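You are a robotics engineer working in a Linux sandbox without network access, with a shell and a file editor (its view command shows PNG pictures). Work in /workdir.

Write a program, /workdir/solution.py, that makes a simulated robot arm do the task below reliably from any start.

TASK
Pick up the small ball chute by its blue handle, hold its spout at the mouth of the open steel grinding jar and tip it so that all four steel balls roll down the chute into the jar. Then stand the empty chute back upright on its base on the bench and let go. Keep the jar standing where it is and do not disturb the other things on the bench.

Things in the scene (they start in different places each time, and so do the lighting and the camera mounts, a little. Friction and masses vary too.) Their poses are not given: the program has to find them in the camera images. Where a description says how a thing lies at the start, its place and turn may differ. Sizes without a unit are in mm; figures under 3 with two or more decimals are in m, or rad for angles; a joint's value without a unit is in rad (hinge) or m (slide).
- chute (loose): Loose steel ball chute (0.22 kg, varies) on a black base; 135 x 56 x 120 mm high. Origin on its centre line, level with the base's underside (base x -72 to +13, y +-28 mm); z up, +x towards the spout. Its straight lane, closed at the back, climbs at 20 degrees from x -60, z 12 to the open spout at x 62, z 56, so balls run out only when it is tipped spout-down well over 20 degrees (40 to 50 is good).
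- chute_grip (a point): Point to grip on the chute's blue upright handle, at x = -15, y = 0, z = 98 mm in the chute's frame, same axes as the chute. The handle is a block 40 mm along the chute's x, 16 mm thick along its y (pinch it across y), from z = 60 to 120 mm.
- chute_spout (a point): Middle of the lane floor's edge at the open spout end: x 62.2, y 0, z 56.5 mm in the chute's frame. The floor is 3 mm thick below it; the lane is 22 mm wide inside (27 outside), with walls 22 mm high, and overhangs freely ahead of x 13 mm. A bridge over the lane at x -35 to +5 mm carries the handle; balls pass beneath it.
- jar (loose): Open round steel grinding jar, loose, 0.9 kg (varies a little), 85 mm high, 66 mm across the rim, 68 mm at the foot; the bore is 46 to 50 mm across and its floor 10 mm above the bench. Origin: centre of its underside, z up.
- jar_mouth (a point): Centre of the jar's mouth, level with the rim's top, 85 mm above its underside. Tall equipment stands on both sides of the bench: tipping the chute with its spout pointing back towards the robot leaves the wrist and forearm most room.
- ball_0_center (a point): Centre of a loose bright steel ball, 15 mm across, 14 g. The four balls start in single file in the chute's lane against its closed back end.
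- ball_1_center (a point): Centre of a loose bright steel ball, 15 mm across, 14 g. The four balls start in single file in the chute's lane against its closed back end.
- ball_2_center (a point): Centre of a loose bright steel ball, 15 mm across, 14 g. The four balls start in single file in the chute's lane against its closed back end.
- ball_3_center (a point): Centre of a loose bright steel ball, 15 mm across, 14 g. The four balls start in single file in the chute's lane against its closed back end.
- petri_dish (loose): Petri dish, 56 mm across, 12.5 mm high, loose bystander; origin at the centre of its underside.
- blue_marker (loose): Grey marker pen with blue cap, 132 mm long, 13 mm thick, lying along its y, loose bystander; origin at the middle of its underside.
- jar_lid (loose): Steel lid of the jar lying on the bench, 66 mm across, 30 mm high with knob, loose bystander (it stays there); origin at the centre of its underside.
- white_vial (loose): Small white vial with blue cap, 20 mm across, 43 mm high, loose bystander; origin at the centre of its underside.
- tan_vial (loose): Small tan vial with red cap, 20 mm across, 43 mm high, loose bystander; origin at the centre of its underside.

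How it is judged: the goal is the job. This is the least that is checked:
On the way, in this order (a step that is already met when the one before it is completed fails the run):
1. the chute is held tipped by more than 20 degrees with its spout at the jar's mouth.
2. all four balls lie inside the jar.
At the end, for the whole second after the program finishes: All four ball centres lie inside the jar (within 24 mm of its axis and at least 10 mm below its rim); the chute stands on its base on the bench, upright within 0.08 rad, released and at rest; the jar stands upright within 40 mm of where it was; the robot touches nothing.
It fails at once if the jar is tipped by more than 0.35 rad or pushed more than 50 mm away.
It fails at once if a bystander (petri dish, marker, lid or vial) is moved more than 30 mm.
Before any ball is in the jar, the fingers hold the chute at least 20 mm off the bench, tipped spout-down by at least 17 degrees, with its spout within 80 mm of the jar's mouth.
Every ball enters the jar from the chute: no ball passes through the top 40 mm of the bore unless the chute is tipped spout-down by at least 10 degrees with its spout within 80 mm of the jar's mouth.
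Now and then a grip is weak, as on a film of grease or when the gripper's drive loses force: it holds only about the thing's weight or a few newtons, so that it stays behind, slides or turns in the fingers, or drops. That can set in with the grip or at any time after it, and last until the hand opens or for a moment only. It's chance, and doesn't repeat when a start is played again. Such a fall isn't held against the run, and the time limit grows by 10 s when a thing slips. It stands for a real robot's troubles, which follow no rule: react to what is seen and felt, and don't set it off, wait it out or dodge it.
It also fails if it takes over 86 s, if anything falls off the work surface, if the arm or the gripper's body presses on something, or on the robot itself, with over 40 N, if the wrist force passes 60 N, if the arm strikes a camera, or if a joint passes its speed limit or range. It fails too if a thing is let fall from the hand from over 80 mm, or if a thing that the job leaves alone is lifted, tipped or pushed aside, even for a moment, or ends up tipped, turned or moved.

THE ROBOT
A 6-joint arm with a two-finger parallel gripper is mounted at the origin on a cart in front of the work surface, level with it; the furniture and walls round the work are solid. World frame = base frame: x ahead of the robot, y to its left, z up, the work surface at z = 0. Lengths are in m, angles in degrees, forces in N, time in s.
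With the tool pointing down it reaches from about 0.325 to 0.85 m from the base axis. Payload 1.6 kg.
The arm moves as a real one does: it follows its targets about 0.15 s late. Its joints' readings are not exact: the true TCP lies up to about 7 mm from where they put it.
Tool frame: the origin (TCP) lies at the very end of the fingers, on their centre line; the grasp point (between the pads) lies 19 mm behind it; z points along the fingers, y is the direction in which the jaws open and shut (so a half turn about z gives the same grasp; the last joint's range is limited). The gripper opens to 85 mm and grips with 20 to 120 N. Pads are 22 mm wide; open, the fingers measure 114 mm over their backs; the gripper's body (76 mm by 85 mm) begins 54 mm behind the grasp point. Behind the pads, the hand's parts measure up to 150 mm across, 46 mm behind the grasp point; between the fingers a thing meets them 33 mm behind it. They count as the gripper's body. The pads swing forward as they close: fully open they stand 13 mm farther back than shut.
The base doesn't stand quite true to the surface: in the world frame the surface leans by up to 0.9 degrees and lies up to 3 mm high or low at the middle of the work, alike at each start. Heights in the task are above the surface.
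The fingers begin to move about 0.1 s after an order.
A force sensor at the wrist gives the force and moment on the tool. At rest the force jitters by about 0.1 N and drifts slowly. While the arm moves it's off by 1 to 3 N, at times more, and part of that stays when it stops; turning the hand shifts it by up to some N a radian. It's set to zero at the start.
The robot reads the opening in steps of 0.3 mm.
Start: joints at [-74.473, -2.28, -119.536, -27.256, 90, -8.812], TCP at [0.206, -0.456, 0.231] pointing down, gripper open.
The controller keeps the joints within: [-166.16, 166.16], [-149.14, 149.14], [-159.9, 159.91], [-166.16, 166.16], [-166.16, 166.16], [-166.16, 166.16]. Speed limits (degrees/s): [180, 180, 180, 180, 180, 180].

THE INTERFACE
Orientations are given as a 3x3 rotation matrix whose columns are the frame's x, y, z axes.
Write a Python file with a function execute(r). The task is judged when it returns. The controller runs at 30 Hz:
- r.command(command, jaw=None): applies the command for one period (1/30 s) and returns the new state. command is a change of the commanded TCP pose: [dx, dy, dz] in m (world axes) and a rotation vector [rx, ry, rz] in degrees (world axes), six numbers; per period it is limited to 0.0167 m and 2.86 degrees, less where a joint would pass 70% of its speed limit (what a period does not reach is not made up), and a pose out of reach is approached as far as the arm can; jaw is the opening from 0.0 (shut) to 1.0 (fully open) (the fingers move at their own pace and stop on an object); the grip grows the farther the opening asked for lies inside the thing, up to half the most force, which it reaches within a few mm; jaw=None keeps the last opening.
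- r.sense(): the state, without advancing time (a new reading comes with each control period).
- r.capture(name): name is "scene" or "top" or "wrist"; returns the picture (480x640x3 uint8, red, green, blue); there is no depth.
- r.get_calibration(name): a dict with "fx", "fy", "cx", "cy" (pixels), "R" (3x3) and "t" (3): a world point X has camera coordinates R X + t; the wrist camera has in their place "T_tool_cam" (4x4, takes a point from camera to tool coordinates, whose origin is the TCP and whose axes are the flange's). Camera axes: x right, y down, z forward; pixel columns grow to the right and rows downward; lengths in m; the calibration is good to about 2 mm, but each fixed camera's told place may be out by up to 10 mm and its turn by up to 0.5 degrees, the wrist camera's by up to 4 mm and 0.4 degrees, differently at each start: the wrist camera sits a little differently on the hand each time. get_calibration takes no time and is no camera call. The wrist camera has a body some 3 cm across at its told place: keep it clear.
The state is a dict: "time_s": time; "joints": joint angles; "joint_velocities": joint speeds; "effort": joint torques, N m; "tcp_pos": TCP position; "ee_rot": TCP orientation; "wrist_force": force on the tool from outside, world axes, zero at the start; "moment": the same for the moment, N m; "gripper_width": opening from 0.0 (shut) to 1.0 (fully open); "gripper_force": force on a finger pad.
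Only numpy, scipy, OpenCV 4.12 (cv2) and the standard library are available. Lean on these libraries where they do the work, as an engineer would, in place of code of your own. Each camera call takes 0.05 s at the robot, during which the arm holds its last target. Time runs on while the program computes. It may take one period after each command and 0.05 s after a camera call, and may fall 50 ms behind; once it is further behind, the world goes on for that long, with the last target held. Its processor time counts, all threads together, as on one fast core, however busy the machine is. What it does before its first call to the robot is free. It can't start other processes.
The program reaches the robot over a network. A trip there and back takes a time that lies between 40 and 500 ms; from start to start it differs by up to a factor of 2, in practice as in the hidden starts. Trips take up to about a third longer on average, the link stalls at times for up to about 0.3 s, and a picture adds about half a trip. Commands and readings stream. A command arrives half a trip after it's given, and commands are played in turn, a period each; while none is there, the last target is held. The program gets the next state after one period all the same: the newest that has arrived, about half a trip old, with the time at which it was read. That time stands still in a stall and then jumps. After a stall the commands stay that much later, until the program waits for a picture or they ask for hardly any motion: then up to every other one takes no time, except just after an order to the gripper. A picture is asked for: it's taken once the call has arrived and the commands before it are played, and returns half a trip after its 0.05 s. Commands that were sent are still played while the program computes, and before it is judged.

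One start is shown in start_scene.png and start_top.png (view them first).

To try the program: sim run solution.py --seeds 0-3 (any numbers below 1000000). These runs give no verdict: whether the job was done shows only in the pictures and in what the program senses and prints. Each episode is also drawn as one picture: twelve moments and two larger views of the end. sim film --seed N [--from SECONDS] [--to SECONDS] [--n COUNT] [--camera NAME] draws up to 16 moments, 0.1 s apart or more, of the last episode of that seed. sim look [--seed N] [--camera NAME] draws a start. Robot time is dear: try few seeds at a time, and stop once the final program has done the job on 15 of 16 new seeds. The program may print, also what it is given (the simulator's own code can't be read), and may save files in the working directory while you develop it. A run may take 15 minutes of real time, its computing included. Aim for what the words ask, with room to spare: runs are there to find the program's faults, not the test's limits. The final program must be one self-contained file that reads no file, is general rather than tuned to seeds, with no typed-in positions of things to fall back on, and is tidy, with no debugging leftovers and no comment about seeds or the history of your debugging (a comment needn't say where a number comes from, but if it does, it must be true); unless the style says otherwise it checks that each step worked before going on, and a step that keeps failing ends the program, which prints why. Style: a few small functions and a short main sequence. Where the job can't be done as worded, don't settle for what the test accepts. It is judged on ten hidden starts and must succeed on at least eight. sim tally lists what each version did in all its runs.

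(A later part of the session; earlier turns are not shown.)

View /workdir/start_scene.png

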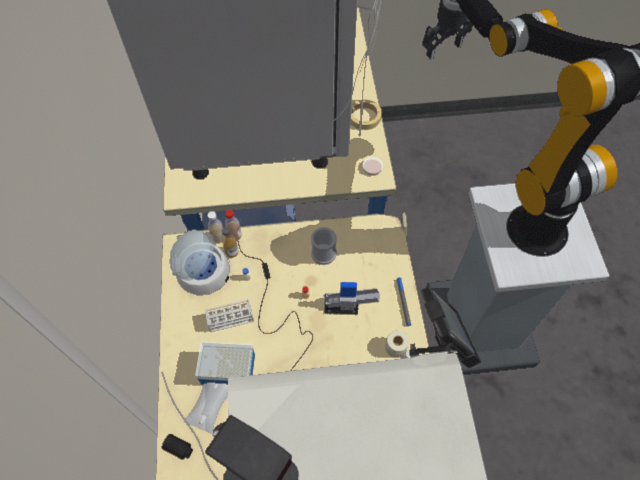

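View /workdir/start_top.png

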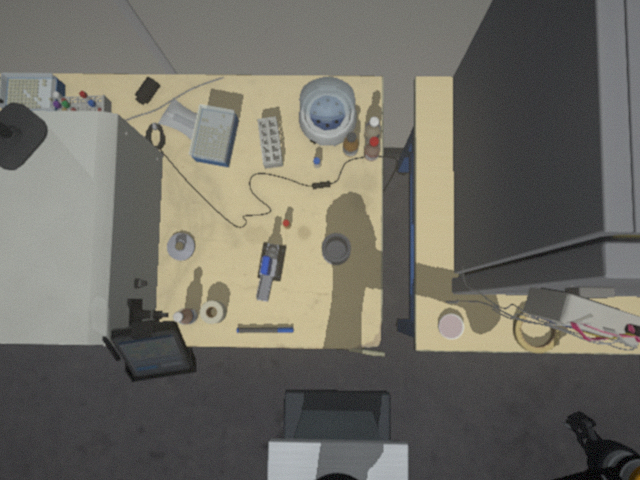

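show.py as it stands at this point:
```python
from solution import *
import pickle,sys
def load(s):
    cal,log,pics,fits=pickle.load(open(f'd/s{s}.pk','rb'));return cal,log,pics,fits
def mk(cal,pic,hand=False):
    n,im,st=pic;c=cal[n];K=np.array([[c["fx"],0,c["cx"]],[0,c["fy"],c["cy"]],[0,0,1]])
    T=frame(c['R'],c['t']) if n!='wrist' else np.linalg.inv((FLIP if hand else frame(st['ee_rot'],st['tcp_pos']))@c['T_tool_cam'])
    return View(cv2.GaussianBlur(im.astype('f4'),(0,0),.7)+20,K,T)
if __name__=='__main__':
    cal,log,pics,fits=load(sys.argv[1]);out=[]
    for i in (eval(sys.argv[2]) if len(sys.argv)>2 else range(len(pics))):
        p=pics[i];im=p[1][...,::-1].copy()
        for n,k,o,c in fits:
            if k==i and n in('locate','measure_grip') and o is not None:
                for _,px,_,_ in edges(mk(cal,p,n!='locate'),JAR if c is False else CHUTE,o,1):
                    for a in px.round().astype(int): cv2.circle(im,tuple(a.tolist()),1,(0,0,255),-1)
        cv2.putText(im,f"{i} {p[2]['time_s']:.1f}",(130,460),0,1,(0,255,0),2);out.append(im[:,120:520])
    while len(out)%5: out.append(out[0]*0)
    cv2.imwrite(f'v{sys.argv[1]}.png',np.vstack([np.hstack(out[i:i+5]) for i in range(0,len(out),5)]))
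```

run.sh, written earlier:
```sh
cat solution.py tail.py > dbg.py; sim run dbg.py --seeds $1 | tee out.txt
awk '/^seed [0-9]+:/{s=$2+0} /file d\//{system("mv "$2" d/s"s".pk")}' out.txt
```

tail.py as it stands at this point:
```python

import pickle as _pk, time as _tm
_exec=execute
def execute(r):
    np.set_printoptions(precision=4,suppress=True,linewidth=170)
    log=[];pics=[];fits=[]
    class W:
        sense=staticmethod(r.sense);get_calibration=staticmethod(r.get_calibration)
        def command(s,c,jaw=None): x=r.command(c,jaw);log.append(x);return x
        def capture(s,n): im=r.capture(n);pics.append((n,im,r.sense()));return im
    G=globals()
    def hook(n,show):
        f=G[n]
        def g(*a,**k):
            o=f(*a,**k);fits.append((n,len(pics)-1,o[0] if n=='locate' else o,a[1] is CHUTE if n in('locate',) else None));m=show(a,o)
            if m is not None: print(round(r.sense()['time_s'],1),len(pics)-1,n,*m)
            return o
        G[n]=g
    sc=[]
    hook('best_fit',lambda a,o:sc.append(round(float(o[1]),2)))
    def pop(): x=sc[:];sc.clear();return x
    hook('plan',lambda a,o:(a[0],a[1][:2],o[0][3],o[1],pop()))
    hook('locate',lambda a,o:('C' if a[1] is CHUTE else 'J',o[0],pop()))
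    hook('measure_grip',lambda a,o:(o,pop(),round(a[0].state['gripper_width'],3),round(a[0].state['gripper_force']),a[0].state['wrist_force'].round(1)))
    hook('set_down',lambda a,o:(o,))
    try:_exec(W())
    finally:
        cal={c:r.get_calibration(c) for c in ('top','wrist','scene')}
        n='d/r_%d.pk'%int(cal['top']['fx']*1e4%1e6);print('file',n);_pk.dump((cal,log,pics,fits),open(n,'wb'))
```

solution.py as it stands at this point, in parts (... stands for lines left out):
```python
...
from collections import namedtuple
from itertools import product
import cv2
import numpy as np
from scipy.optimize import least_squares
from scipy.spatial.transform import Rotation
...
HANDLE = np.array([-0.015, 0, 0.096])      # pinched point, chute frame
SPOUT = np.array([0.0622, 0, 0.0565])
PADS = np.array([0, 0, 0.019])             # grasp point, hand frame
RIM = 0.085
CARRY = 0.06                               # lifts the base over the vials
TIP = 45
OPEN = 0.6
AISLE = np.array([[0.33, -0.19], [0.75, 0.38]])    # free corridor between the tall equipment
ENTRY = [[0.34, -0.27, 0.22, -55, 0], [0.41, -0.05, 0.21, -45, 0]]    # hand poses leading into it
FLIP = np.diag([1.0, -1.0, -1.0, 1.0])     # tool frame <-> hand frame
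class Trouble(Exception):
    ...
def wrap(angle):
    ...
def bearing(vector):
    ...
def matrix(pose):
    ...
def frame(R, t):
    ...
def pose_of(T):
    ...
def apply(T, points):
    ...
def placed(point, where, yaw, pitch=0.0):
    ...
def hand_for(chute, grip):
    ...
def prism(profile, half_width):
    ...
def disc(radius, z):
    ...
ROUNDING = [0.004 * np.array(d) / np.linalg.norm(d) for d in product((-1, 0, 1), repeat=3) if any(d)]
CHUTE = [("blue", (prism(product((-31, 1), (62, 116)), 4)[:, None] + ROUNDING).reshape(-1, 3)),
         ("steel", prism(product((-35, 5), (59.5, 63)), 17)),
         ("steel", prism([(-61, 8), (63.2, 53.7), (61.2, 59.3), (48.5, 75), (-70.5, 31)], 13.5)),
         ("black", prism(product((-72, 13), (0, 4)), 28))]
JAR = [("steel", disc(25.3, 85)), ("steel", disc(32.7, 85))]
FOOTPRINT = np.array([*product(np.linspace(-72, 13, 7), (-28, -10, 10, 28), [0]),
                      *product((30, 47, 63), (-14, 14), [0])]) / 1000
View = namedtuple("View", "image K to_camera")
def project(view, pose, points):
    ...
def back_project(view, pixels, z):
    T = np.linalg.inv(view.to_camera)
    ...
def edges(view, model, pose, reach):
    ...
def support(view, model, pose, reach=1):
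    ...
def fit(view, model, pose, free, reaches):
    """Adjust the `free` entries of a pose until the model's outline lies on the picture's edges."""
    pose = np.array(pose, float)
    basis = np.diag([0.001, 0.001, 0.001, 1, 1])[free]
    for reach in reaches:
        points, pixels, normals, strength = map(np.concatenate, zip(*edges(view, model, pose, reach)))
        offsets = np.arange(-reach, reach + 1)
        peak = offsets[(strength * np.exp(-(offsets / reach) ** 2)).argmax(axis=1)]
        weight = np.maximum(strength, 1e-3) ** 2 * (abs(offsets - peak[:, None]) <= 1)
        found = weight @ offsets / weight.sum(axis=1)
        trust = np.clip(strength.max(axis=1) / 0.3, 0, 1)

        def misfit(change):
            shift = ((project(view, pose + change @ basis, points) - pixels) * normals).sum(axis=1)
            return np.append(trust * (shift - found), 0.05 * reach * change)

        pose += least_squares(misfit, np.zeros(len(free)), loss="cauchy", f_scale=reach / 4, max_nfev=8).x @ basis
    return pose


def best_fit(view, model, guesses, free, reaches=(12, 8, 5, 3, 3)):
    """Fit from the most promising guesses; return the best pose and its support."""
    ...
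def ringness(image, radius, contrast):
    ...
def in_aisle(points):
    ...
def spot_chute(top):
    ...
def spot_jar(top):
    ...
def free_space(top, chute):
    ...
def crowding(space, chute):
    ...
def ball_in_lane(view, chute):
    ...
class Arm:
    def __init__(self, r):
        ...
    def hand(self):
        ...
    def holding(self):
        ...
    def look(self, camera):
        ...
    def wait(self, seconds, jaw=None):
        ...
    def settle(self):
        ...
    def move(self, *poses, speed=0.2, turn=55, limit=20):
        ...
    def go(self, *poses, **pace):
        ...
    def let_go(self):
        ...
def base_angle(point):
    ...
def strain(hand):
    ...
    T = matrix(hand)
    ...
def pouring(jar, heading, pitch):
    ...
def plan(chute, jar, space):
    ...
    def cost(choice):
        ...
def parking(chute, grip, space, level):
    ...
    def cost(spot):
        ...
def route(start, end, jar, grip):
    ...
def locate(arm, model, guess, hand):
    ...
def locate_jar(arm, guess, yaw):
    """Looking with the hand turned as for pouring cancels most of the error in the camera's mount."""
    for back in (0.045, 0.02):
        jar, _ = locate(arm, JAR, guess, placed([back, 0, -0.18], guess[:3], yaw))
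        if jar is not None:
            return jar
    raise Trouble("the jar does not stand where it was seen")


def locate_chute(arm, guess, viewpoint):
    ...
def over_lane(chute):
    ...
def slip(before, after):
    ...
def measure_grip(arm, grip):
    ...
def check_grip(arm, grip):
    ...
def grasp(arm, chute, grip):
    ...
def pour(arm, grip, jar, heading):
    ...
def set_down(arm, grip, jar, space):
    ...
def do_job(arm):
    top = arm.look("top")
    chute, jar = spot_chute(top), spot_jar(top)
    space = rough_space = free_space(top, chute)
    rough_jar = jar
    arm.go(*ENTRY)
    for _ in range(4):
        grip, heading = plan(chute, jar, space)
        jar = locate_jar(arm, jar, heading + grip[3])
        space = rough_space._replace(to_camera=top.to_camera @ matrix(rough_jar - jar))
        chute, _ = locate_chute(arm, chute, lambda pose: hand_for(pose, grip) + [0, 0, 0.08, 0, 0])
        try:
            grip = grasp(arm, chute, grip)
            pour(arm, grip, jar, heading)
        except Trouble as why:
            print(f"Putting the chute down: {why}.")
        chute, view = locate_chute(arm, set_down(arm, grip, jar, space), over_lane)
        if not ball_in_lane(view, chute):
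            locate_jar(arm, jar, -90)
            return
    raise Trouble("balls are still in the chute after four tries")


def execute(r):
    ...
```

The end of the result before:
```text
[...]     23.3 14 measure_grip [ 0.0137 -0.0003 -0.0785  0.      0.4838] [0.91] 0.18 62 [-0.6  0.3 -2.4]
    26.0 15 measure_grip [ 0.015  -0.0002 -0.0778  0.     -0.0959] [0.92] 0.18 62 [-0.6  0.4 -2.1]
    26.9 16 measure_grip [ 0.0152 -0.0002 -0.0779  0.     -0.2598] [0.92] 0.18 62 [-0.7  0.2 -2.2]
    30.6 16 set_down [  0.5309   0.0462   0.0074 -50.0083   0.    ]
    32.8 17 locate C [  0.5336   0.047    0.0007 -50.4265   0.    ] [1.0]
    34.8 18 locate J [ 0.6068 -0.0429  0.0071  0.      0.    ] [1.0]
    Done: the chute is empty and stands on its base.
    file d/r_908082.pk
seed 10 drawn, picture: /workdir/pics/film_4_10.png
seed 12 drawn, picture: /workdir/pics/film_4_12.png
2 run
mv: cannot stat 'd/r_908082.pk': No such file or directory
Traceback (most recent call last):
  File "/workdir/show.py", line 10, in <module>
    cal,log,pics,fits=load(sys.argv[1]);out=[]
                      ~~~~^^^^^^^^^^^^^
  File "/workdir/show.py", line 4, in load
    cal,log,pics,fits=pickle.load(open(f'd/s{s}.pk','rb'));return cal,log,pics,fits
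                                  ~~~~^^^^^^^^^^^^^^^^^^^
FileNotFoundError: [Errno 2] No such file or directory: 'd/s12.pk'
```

```bash
cd /workdir; sed -i "s/int(cal\['top'\]\['fx'\]\*1e4%1e6)/int(abs(cal['top']['t'][0])*1e9%1e6)/" tail.py; grep -n "d/r_" tail.py; ls d/*.pk
```

View /workdir/v10.png

View /workdir/pics/film_4_10.png

```text
29:        n='d/r_%d.pk'%int(abs(cal['top']['t'][0])*1e9%1e6);print('file',n);_pk.dump((cal,log,pics,fits),open(n,'wb'))
d/p1.pk
d/s10.pk
```

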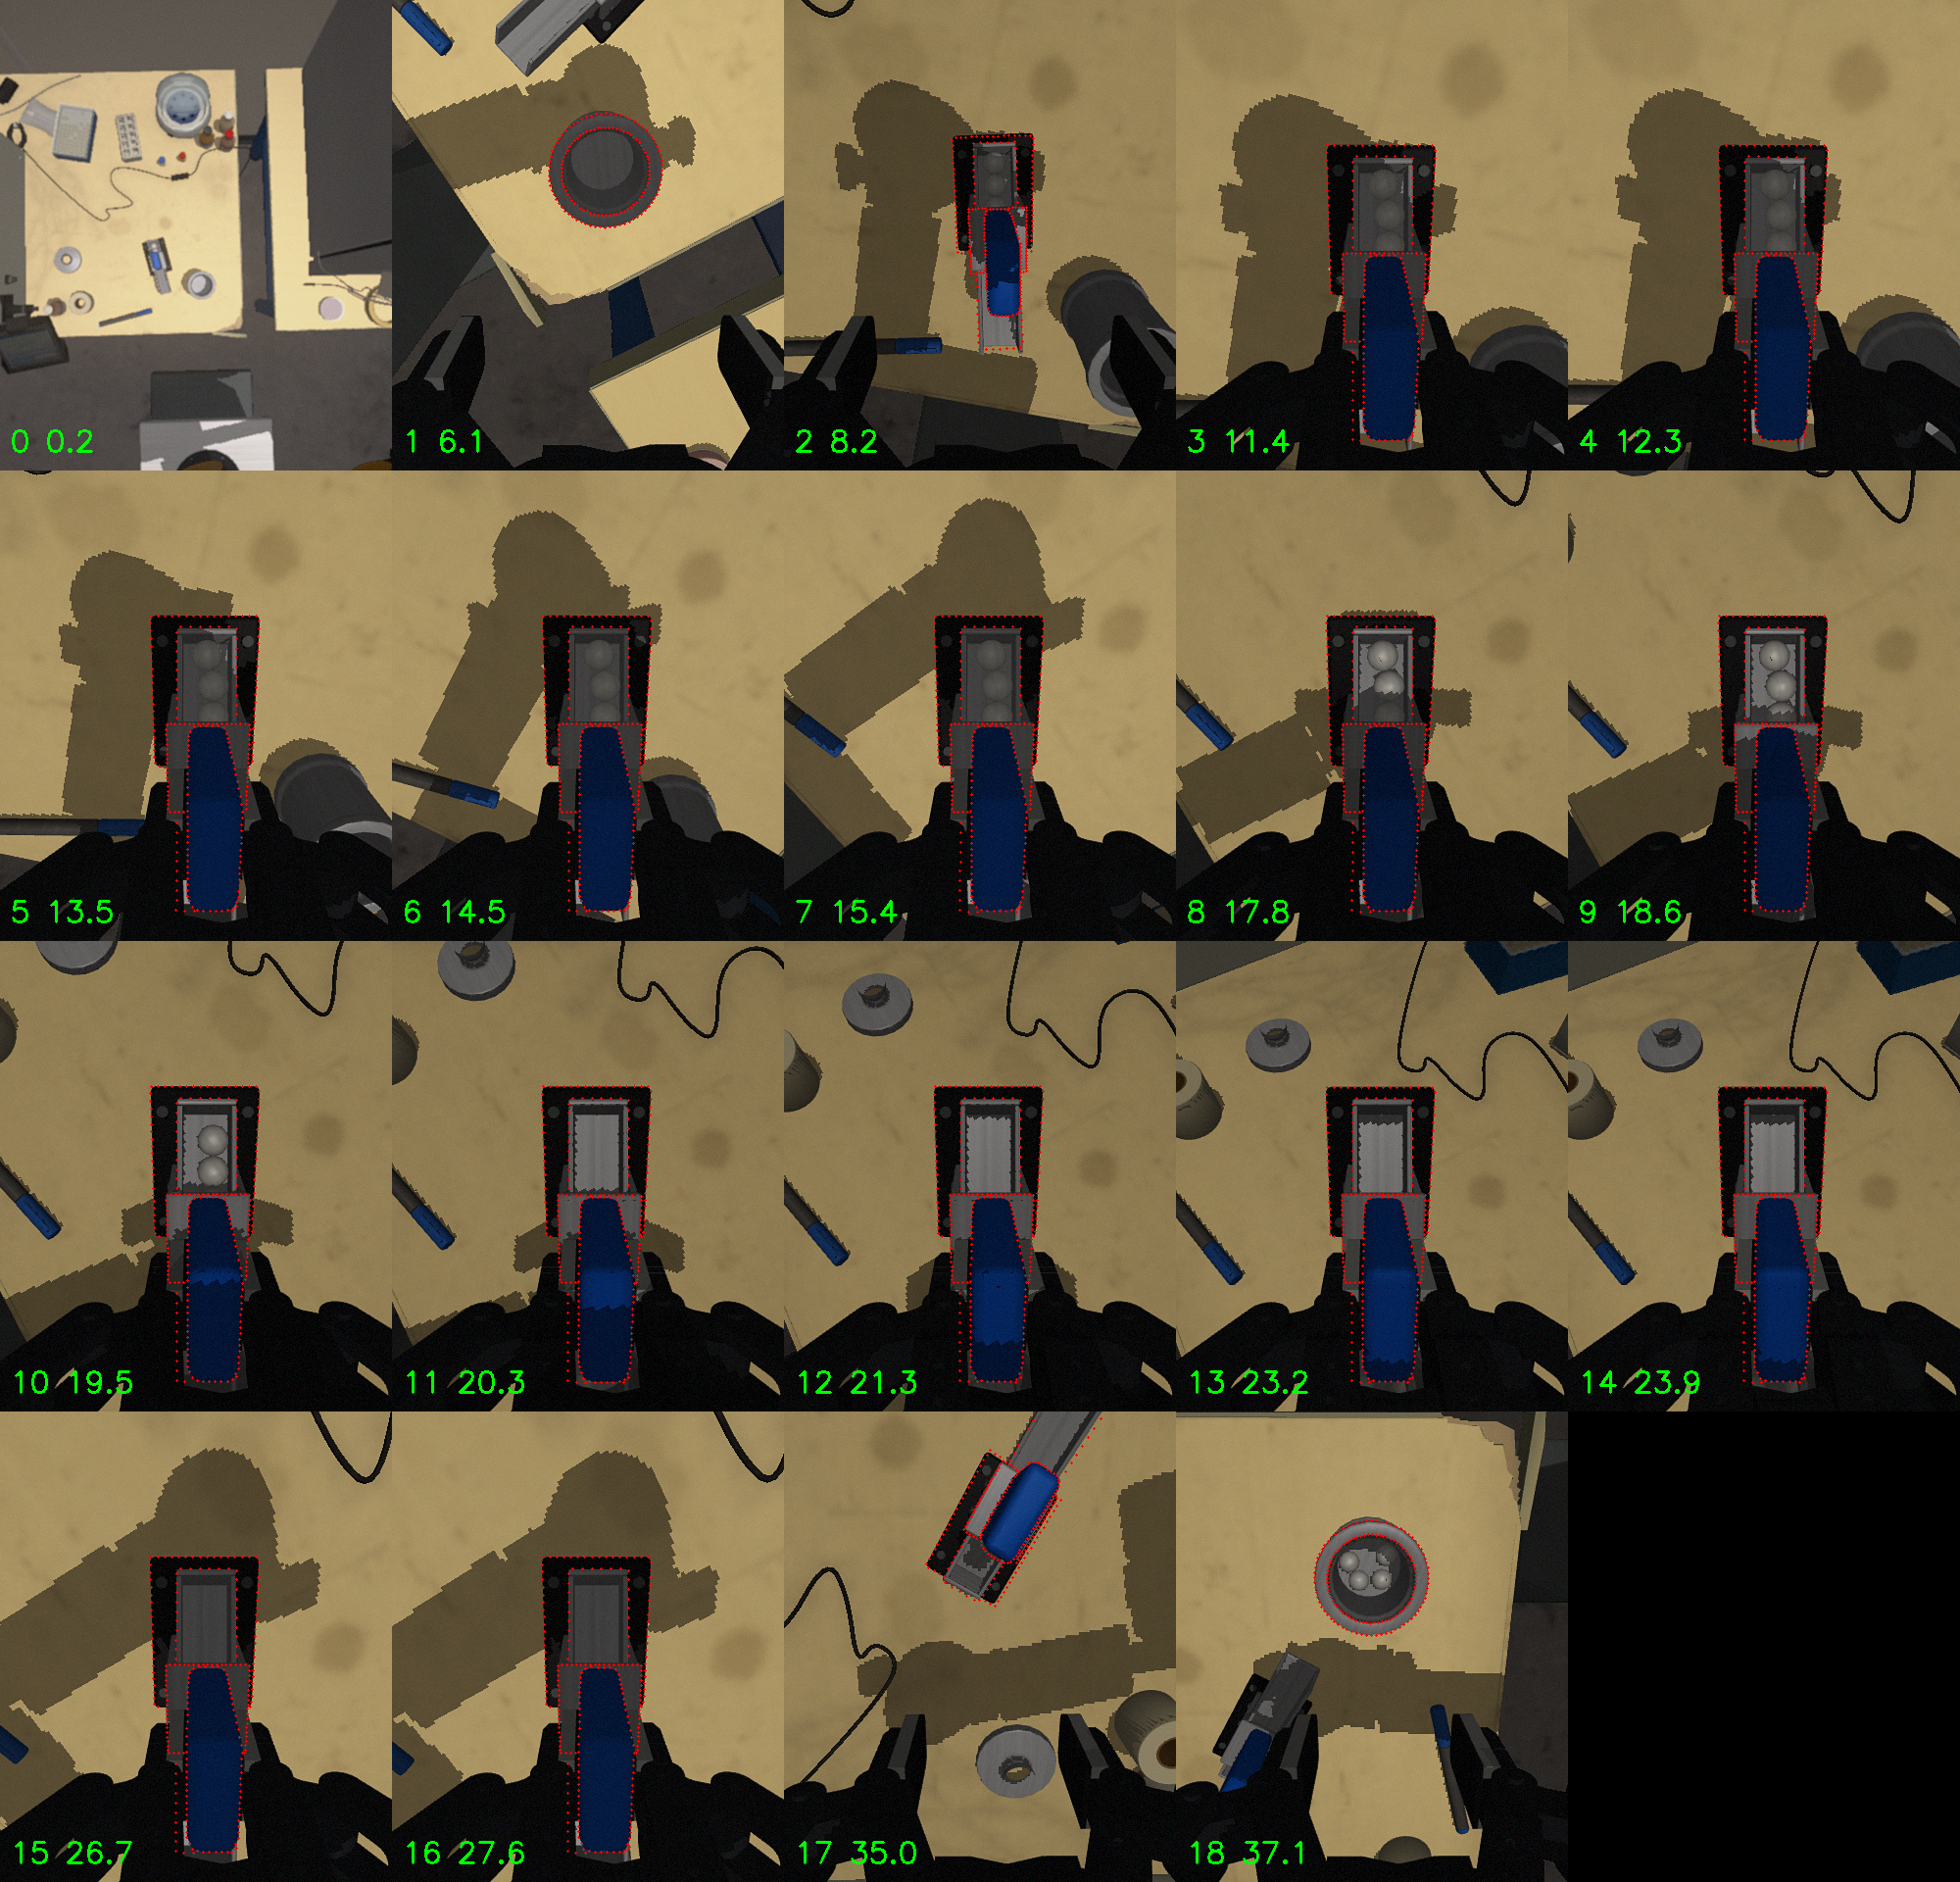

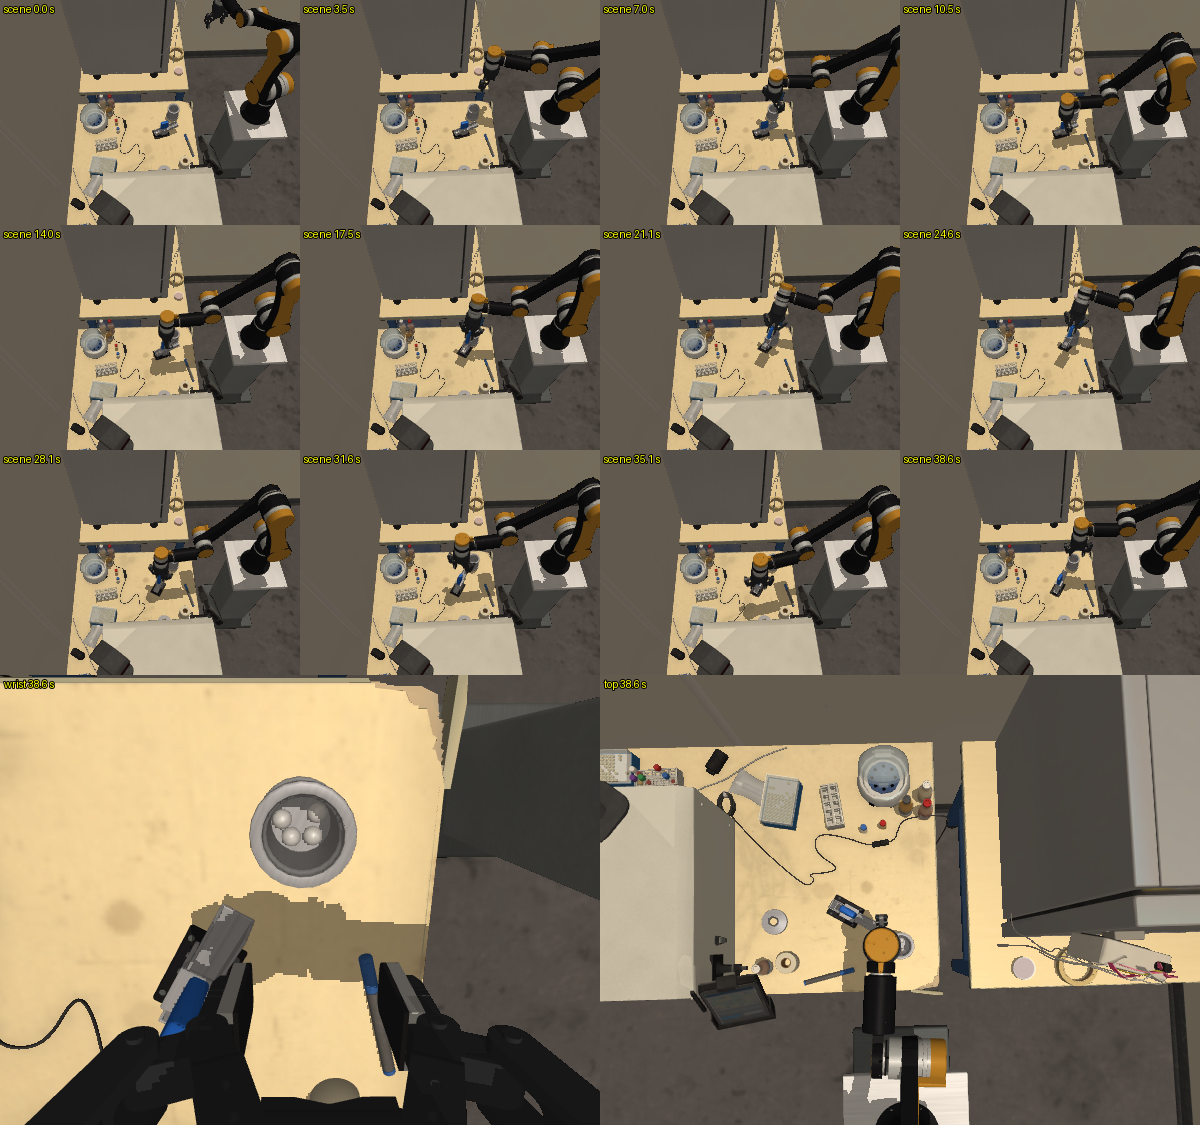

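```bash
cd /workdir; python3 - <<'E'
s=open('solution.py').read()
s=s.replace('''        pose += least_squares(misfit, np.zeros(len(free)), loss="cauchy", f_scale=reach / 4, max_nfev=8).x @ basis''','''        pose += least_squares(misfit, np.zeros(len(free)), loss="cauchy", f_scale=reach / 3,
                              x_scale=4, max_nfev=8).x @ basis''')
s=s.replace("    arm.go(*ENTRY)\n","    arm.wait(0.1, OPEN)\n    arm.go(*ENTRY)\n")
s=s.replace("for back in (0.045, 0.02)","for back in (0.06, 0.03)")
open('solution.py','w').write(s)
from show import *
cal,log,pics,fits=load(10)
for s in log:
    if 27.6<s['time_s']<30.2: print(round(s['time_s'],2),round(s['tcp_pos'][2]*1e3,1),s['wrist_force'][2].round(1),end=' | ')
E
bash run.sh 34,21,22,24,20,25 | grep -v "measure_grip.* \[0\.[89][0-9]*\] 0.1[78]. *[56]"
```

```text
27.64 88.0 -2.7 | 27.68 88.0 -2.6 | 27.72 88.0 -2.7 | 27.75 87.9 -2.7 | 27.78 87.9 -2.6 | 27.82 87.9 -2.6 | 27.86 87.9 -2.7 | 27.88 87.9 -2.8 | 27.93 87.9 -2.7 | 27.95 87.9 -2.8 | 27.98 87.9 -2.6 | 28.02 87.8 -2.5 | 28.05 87.8 -2.7 | 28.08 87.7 -2.7 | 28.12 87.6 -2.5 | 28.15 87.5 -2.5 | 28.18 87.4 -2.3 | 28.22 87.2 -2.3 | 28.26 87.0 -2.3 | 28.29 86.8 -2.4 | 28.32 86.6 -2.4 | 28.36 86.4 -2.6 | 28.38 86.2 -2.8 | 28.42 86.0 -2.7 | 28.44 85.8 -2.6 | 28.49 85.4 -2.5 | 28.52 85.2 -2.3 | 28.54 85.0 -2.4 | 28.59 84.6 -2.5 | 28.62 84.3 -2.6 | 28.65 84.0 -2.9 | 28.68 83.7 -3.0 | 28.72 83.3 -3.0 | 28.75 83.0 -2.7 | 28.79 82.5 -2.8 | 28.82 82.3 -2.6 | 28.85 81.9 -2.9 | 28.88 81.5 -2.8 | 28.92 81.1 -2.6 | 28.95 80.8 -2.9 | 28.98 80.4 -2.6 | 29.02 80.0 -2.8 | 29.04 79.8 -0.3 | 29.08 79.7 1.1 | 29.12 79.6 2.6 | 29.15 79.5 4.8 | 29.19 79.4 7.2 | 29.22 79.3 8.6 | 29.26 79.3 10.5 | 29.29 79.2 12.1 | 29.32 79.2 13.2 | 29.35 79.2 14.2 | 29.38 79.2 15.2 | 29.42 79.2 15.7 | 29.45 79.1 15.8 | 29.48 79.2 16.1 | 29.52 79.1 16.2 | 29.55 79.1 16.1 | 29.58 79.1 16.1 | 29.62 79.1 16.1 | 29.65 79.2 16.3 | 29.69 79.1 16.3 | 29.72 79.2 16.4 | 29.75 79.1 16.3 | 29.78 78.9 2.0 |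 29.82 77.7 0.0 | 29.86 76.8 -0.1 | 29.88 76.5 0.3 | 29.93 76.3 0.2 | 29.96 76.1 0.2 | 29.98 76.0 0.4 | 30.02 76.0 0.5 | 30.05 75.9 0.3 | 30.08 75.9 0.1 | 30.12 75.8 0.2 | 30.14 75.8 0.1 | 30.18 75.8 0.0 | seed 34: stopped at 10.04 s: the arm or the gripper's body pressed on something with over 40 N (arm wrist1 on incubator_c2) (10.04 s, 0.35 s of it while the program computed)
  peaks (forces smoothed over 0.04 s; joint_speed as a share of its limit): {'wrist_N': 0.98, 'joint_speed': 0.43}
  printed:
    3.0 0 plan [  0.5559   0.3123   0.     201.5321   0.    ] [ 0.5057 -0.0456] 180.0 220 [0.96]
    5.7 1 locate J [ 0.5096 -0.0415  0.0036  0.      0.    ] [1.0]
    9.2 2 locate C [  0.5628   0.3207   0.0034 201.1577   0.    ] [0.95]
seed 21: ran (40.03 s, 0.6 s of it while the program computed)
  peaks (forces smoothed over 0.04 s; joint_speed as a share of its limit): {'wrist_N': 15.23, 'joint_speed': 0.57}
  printed:
    2.9 0 plan [  0.5141   0.1781   0.     122.7551   0.    ] [0.4429 0.0956] 0.0 260 [1.0]
    5.0 1 locate J [0.436  0.0836 0.0035 0.     0.    ] [1.0]
    10.1 2 locate C [  0.5102   0.1664   0.0017 122.7987   0.    ] [0.99]
    35.3 16 set_down [  0.5275   0.1329   0.0035 -99.9884   0.    ]
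    37.0 17 locate C [   0.5296    0.1331    0.0028 -100.422     0.    ] [1.0]
    38.7 18 locate J [0.4362 0.083  0.0038 0.     0.    ] [1.0]
    Done: the chute is empty and stands on its base.
    file d/r_178244.pk
seed 22: ran (35.78 s, 0.68 s of it while the program computed)
  peaks (forces smoothed over 0.04 s; joint_speed as a share of its limit): {'wrist_N': 11.26, 'joint_speed': 0.69}
  printed:
    2.9 0 plan [  0.4699   0.0768   0.     245.776    0.    ] [ 0.4973 -0.0527] 180.0 180 [1.0]
    5.1 1 locate J [ 0.5028 -0.056   0.0005  0.      0.    ] [1.0]
    7.4 2 locate C [  0.4759   0.0745  -0.0009 244.9213   0.    ] [0.99]
    29.7 16 set_down [  0.6268  -0.0558   0.0005 179.9986   0.    ]
    32.4 17 locate C [  0.6298  -0.0541   0.0065 179.954    0.    ] [0.95]
    34.4 18 locate J [ 0.5038 -0.0538  0.0019  0.      0.    ] [1.0]
    Done: the chute is empty and stands on its base.
    file d/r_265606.pk
seed 24: ran (25.49 s, 1.41 s of it while the program computed)
  peaks (forces smoothed over 0.04 s; joint_speed as a share of its limit): {'wrist_N': 4.32, 'joint_speed': 0.56}
  printed:
    3.0 0 plan [  0.5193   0.1162   0.     329.079    0.    ] [0.4108 0.0582] 0.0 270 [0.98]
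    5.2 1 locate J [0.4283 0.0458 0.0004 0.     0.    ] [1.0]
    7.4 2 locate C [  0.5363   0.1017   0.0022 328.9882   0.    ] [0.98]
    10.4 3 measure_grip [ 0.0142  0.0025 -0.0787  0.     -0.5278] [0.88] 0.183 41 [-0.3  0.3 -0.5]
    11.3 4 measure_grip [ 0.0181  0.0025 -0.0794  0.     -2.6922] [0.9] 0.183 40 [-0.3 -0.1 -2.8]
    12.7 5 measure_grip [ 0.0186  0.0025 -0.0796  0.     -3.0713] [0.9, 0.9] 0.183 40 [-0.2 -0.1 -3.1]
    Putting the chute down: the chute slipped in the fingers.
    13.8 6 measure_grip [ 0.0186  0.0025 -0.0795  0.     -2.974 ] [0.9, 0.9] 0.183 40 [-0.3 -0.1 -3.2]
    15.9 7 measure_grip [ 0.0257  0.0025 -0.0802  0.     -6.8546] [0.94, 0.94] 0.183 40 [-0.1 -0.  -2.9]
    16.7 8 measure_grip [ 0.0294  0.0025 -0.0805  0.     -8.9263] [0.94] 0.183 40 [-0.2 -0.2 -2.8]
    20.1 8 set_down [  0.5408   0.1316   0.0004 -31.0511   0.    ]
    22.5 9 locate C [  0.542    0.128   -0.0004 -30.9621   0.    ] [0.97]
    24.1 10 locate J [0.4283 0.0449 0.0012 0.     0.    ] [1.0]
    Done: the chute is empty and stands on its base.
    file d/r_295854.pk
seed 20: ran (40.28 s, 0.62 s of it while the program computed)
  peaks (forces smoothed over 0.04 s; joint_speed as a share of its limit): {'wrist_N': 12.3, 'joint_speed': 0.65}
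  printed:
    3.0 0 plan [  0.5859   0.1037   0.     332.6402   0.    ] [ 0.5369 -0.0684] 180.0 190 [1.0]
    5.2 1 locate J [ 0.543  -0.0636  0.0052  0.      0.    ] [0.99]
    8.9 2 locate C [  0.5947   0.11     0.0021 332.7332   0.    ] [0.98]
    34.1 16 set_down [   0.5912    0.0277    0.0052 -169.9934    0.    ]
    37.2 17 locate C [   0.5933    0.0291    0.0071 -170.6256    0.    ] [0.93]
    38.9 18 locate J [ 0.5432 -0.0632  0.0051  0.      0.    ] [0.98]
    Done: the chute is empty and stands on its base.
    file d/r_119985.pk
seed 25: ran (40.89 s, 0.63 s of it while the program computed)
  peaks (forces smoothed over 0.04 s; joint_speed as a share of its limit): {'wrist_N': 14.22, 'joint_speed': 0.5}
  printed:
    2.9 0 plan [0.5731 0.0465 0.     2.9792 0.    ] [0.4094 0.1013] 0.0 270 [1.0]
    5.0 1 locate J [0.423  0.1067 0.002  0.     0.    ] [1.0]
    7.8 2 locate C [0.5835 0.0484 0.0028 3.0725 0.    ] [1.0]
    30.7 16 set_down [  0.5581   0.201    0.002  -89.9972   0.    ]
    35.0 17 locate C [  0.5549   0.1981   0.0011 -90.816    0.    ] [0.99]
    39.5 18 locate J [0.423  0.1065 0.0018 0.     0.    ] [1.0]
    Done: the chute is empty and stands on its base.
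    file d/r_989619.pk
seed 20 drawn, picture: /workdir/pics/film_10_20.png
seed 21 drawn, picture: /workdir/pics/film_10_21.png
seed 22 drawn, picture: /workdir/pics/film_10_22.png
seed 24 drawn, picture: /workdir/pics/film_10_24.png
seed 25 drawn, picture: /workdir/pics/film_10_25.png
seed 34 drawn, picture: /workdir/pics/film_10_34.png
6 run
```

View /workdir/pics/film_10_34.png

```bash
cd /workdir; python3 show.py 24 "range(1,11)"; sim film --seed 34 --from 9.9 --to 10.04 --n 1 --camera scene; python3 - <<'E'
from show import *
np.set_printoptions(precision=3,suppress=True)
cal,log,pics,fits=load(24)
for s in log[::4]:
    if 9.3<s['time_s']<19.5: print(round(s['time_s'],2),s['tcp_pos'],s['wrist_force'].round(1),s['ee_rot'].T@s['moment'],round(s['gripper_force']),round(s['gripper_width'],3))
E
```

View /workdir/v24.png

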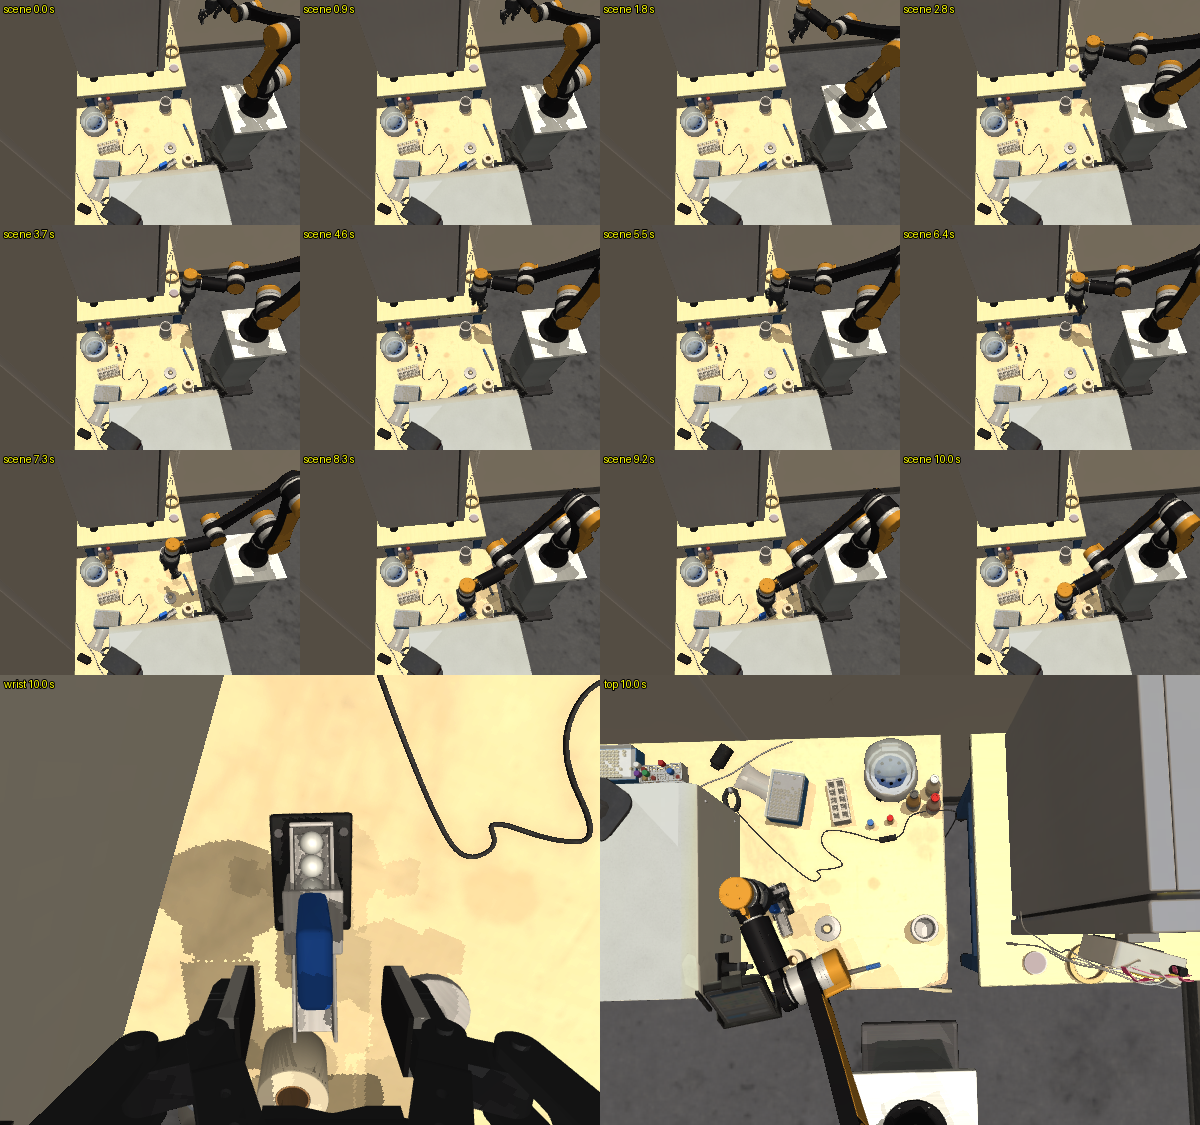

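```text
picture: /workdir/pics/part_0_34.png
9.36 [0.524 0.109 0.079] [-0.3  0.2  0.3] [ 0.025 -0.003  0.   ] 0 0.599
9.49 [0.524 0.109 0.079] [-0.3  0.2  0.4] [ 0.03   0.001 -0.003] 0 0.49
9.63 [0.524 0.109 0.079] [-0.2 -3.6  1.4] [-0.497  0.169 -0.01 ] 1 0.24
9.76 [0.524 0.11  0.079] [-0.6  0.2  0.5] [0.065 0.048 0.002] 60 0.18
9.9 [0.524 0.11  0.079] [-0.6  0.6  0.2] [-0.015 -0.017  0.006] 60 0.18
10.03 [0.524 0.11  0.079] [-0.4  0.6 -0.8] [ 0.021 -0.002  0.001] 46 0.18
10.16 [0.524 0.11  0.079] [-0.3  0.4 -0.5] [ 0.02   0.029 -0.   ] 41 0.183
10.57 [0.524 0.11  0.079] [-0.3  0.4 -0.4] [ 0.022  0.021 -0.005] 41 0.183
10.7 [0.524 0.11  0.079] [0.5 0.5 1.2] [ 0.1    0.123 -0.024] 41 0.183
10.84 [0.522 0.109 0.081] [-0.2  0.2 -3.5] [ 0.018 -0.006 -0.006] 40 0.183
10.97 [0.522 0.109 0.088] [-0.   0.3 -2.8] [ 0.007  0.04  -0.013] 40 0.183
11.38 [0.523 0.109 0.094] [-0.2 -0.1 -2.8] [ 0.038  0.021 -0.004] 40 0.183
11.51 [0.523 0.109 0.094] [-0.1 -0.1 -2.8] [ 0.031  0.036 -0.016] 40 0.183
11.65 [0.523 0.109 0.096] [-0.4  0.  -3.3] [ 0.021  0.039 -0.008] 40 0.183
11.78 [0.524 0.109 0.103] [-0.4 -0.4 -3.7] [ 0.011  0.027 -0.001] 40 0.183
11.92 [0.524 0.109 0.115] [ 0.  -0.1 -2.9] [-0.005  0.024 -0.011] 40 0.183
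12.04 [0.524 0.109 0.126] [-0.8 -0.3 -3.4] [0.014 0.038 0.013] 40 0.183
12.18 [0.524 0.109 0.135] [-0.6 -0.3 -2.7] [-0.007  0.025 -0.002] 40 0.183
12.82 [0.524 0.109 0.139] [-0.1 -0.2 -3.1] [0.011 0.041 0.   ] 40 0.183
12.97 [0.524 0.109 0.139] [-0.1 -0.1 -3.1] [ 0.012  0.058 -0.01 ] 40 0.183
13.1 [0.524 0.109 0.139] [-0.3 -0.  -3.1] [ 0.006  0.035 -0.013] 40 0.183
13.22 [0.524 0.109 0.139] [-0.1 -0.3 -3.1] [0.016 0.033 0.   ] 40 0.183
13.88 [0.524 0.109 0.139] [-0.3 -0.2 -3. ] [ 0.004  0.044 -0.014] 40 0.183
14.03 [0.524 0.109 0.139] [-0.2 -0.2 -3.1] [ 0.022  0.022 -0.005] 40 0.183
14.16 [0.523 0.109 0.14 ] [ 0.1  0.1 -3.3] [0.01  0.025 0.009] 40 0.183
14.29 [0.523 0.111 0.143] [-0.8  0.7 -3.2] [-0.063 -0.017  0.005] 40 0.183
14.42 [0.526 0.119 0.143] [ 0.9 -0.1 -3. ] [-0.021  0.12  -0.008] 40 0.183
14.56 [0.527 0.132 0.142] [ 0.3  0.1 -3.5] [ 0.038  0.087 -0.007] 40 0.183
14.69 [0.526 0.137 0.14 ] [-0.5  0.7 -2.8] [ 0.024  0.02  -0.007] 40 0.183
14.82 [0.528 0.137 0.136] [ 0.3  0.4 -1.8] [0.034 0.108 0.003] 40 0.183
14.96 [0.528 0.136 0.127] [-0.4  0.  -3.5] [ 0.069  0.114 -0.025] 40 0.183
15.08 [0.528 0.136 0.117] [ 0.2  0.3 -3. ] [0.012 0.05  0.009] 40 0.183
15.22 [0.527 0.136 0.108] [-0.2 -0.4 -3.1] [ 0.024  0.098 -0.007] 40 0.183
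15.94 [0.527 0.137 0.101] [-0.3 -0.2 -2.8] [-0.002  0.089 -0.013] 40 0.183
16.07 [0.527 0.137 0.101] [-0.3 -0.2 -2.8] [ 0.004  0.084 -0.01 ] 40 0.183
16.21 [0.527 0.137 0.1  ] [-0.5 -0.2 -2.6] [ 0.002  0.125 -0.012] 40 0.183
16.33 [0.525 0.139 0.096] [-0.5  1.1 -3.5] [ 0.061  0.084 -0.019] 40 0.183
16.75 [0.526 0.137 0.091] [-0.4 -0.2 -2.8] [ 0.012  0.189 -0.026] 40 0.183
16.88 [0.526 0.137 0.091] [-0.2 -0.1 -2.8] [ 0.001  0.162 -0.019] 40 0.183
17.02 [0.526 0.138 0.091] [-0.3  0.  -2.7] [ 0.01   0.156 -0.001] 40 0.183
17.14 [0.526 0.138 0.091] [-0.1 -0.  -2.8] [-0.006  0.184 -0.016] 40 0.183
17.28 [0.526 0.138 0.09 ] [-0.4 -0.1 -2.9] [-0.005  0.188 -0.007] 40 0.183
17.42 [0.526 0.138 0.09 ] [-0.4 -0.4 -3. ] [ 0.014  0.159 -0.032] 40 0.183
17.54 [0.526 0.138 0.089] [-0.2  0.3 -3. ] [ 0.001  0.178 -0.016] 40 0.183
17.68 [0.526 0.138 0.087] [-0.3 -0.  -3.1] [ 0.004  0.188 -0.015] 40 0.183
17.81 [0.526 0.138 0.086] [ 0.4 -0.2 -1.1] [ 0.018  0.184 -0.001] 40 0.183
17.94 [0.526 0.138 0.085] [ 0.5 -0.5 -1.1] [0.054 0.169 0.003] 40 0.183
18.07 [0.526 0.138 0.084] [-1.3 -0.8  4.2] [-0.269 -0.054 -0.021] 41 0.183
18.22 [0.526 0.138 0.082] [-0.2 -0.7  3.6] [-0.092  0.099 -0.03 ] 41 0.183
18.34 [0.526 0.138 0.081] [ 0.5 -0.7  3.7] [ 0.01   0.164 -0.034] 41 0.183
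18.48 [0.526 0.138 0.081] [ 1.2 -0.5  3.7] [ 0.093  0.24  -0.039] 41 0.183
18.62 [0.526 0.138 0.081] [1.6 0.  3.5] [ 0.172  0.242 -0.011] 41 0.183
18.75 [0.525 0.138 0.08 ] [ 0.4 -0.1  0.1] [0.019 0.094 0.008] 0 0.367
18.88 [0.525 0.138 0.08 ] [ 0.4 -0.3  0.2] [-0.004  0.099  0.007] 0 0.585
19.02 [0.525 0.138 0.08 ] [ 0.4 -0.3  0.1] [ 0.009  0.094 -0.024] 0 0.599
19.14 [0.525 0.138 0.08 ] [ 0.4 -0.2  0.2] [ 0.026  0.088 -0.003] 0 0.599
19.28 [0.525 0.138 0.08 ] [ 0.3 -0.2  0.1] [ 0.008  0.086 -0.   ] 0 0.599
19.42 [0.525 0.138 0.08 ] [ 0.1 -0.   0.2] [ 0.014  0.105 -0.006] 0 0.599
```

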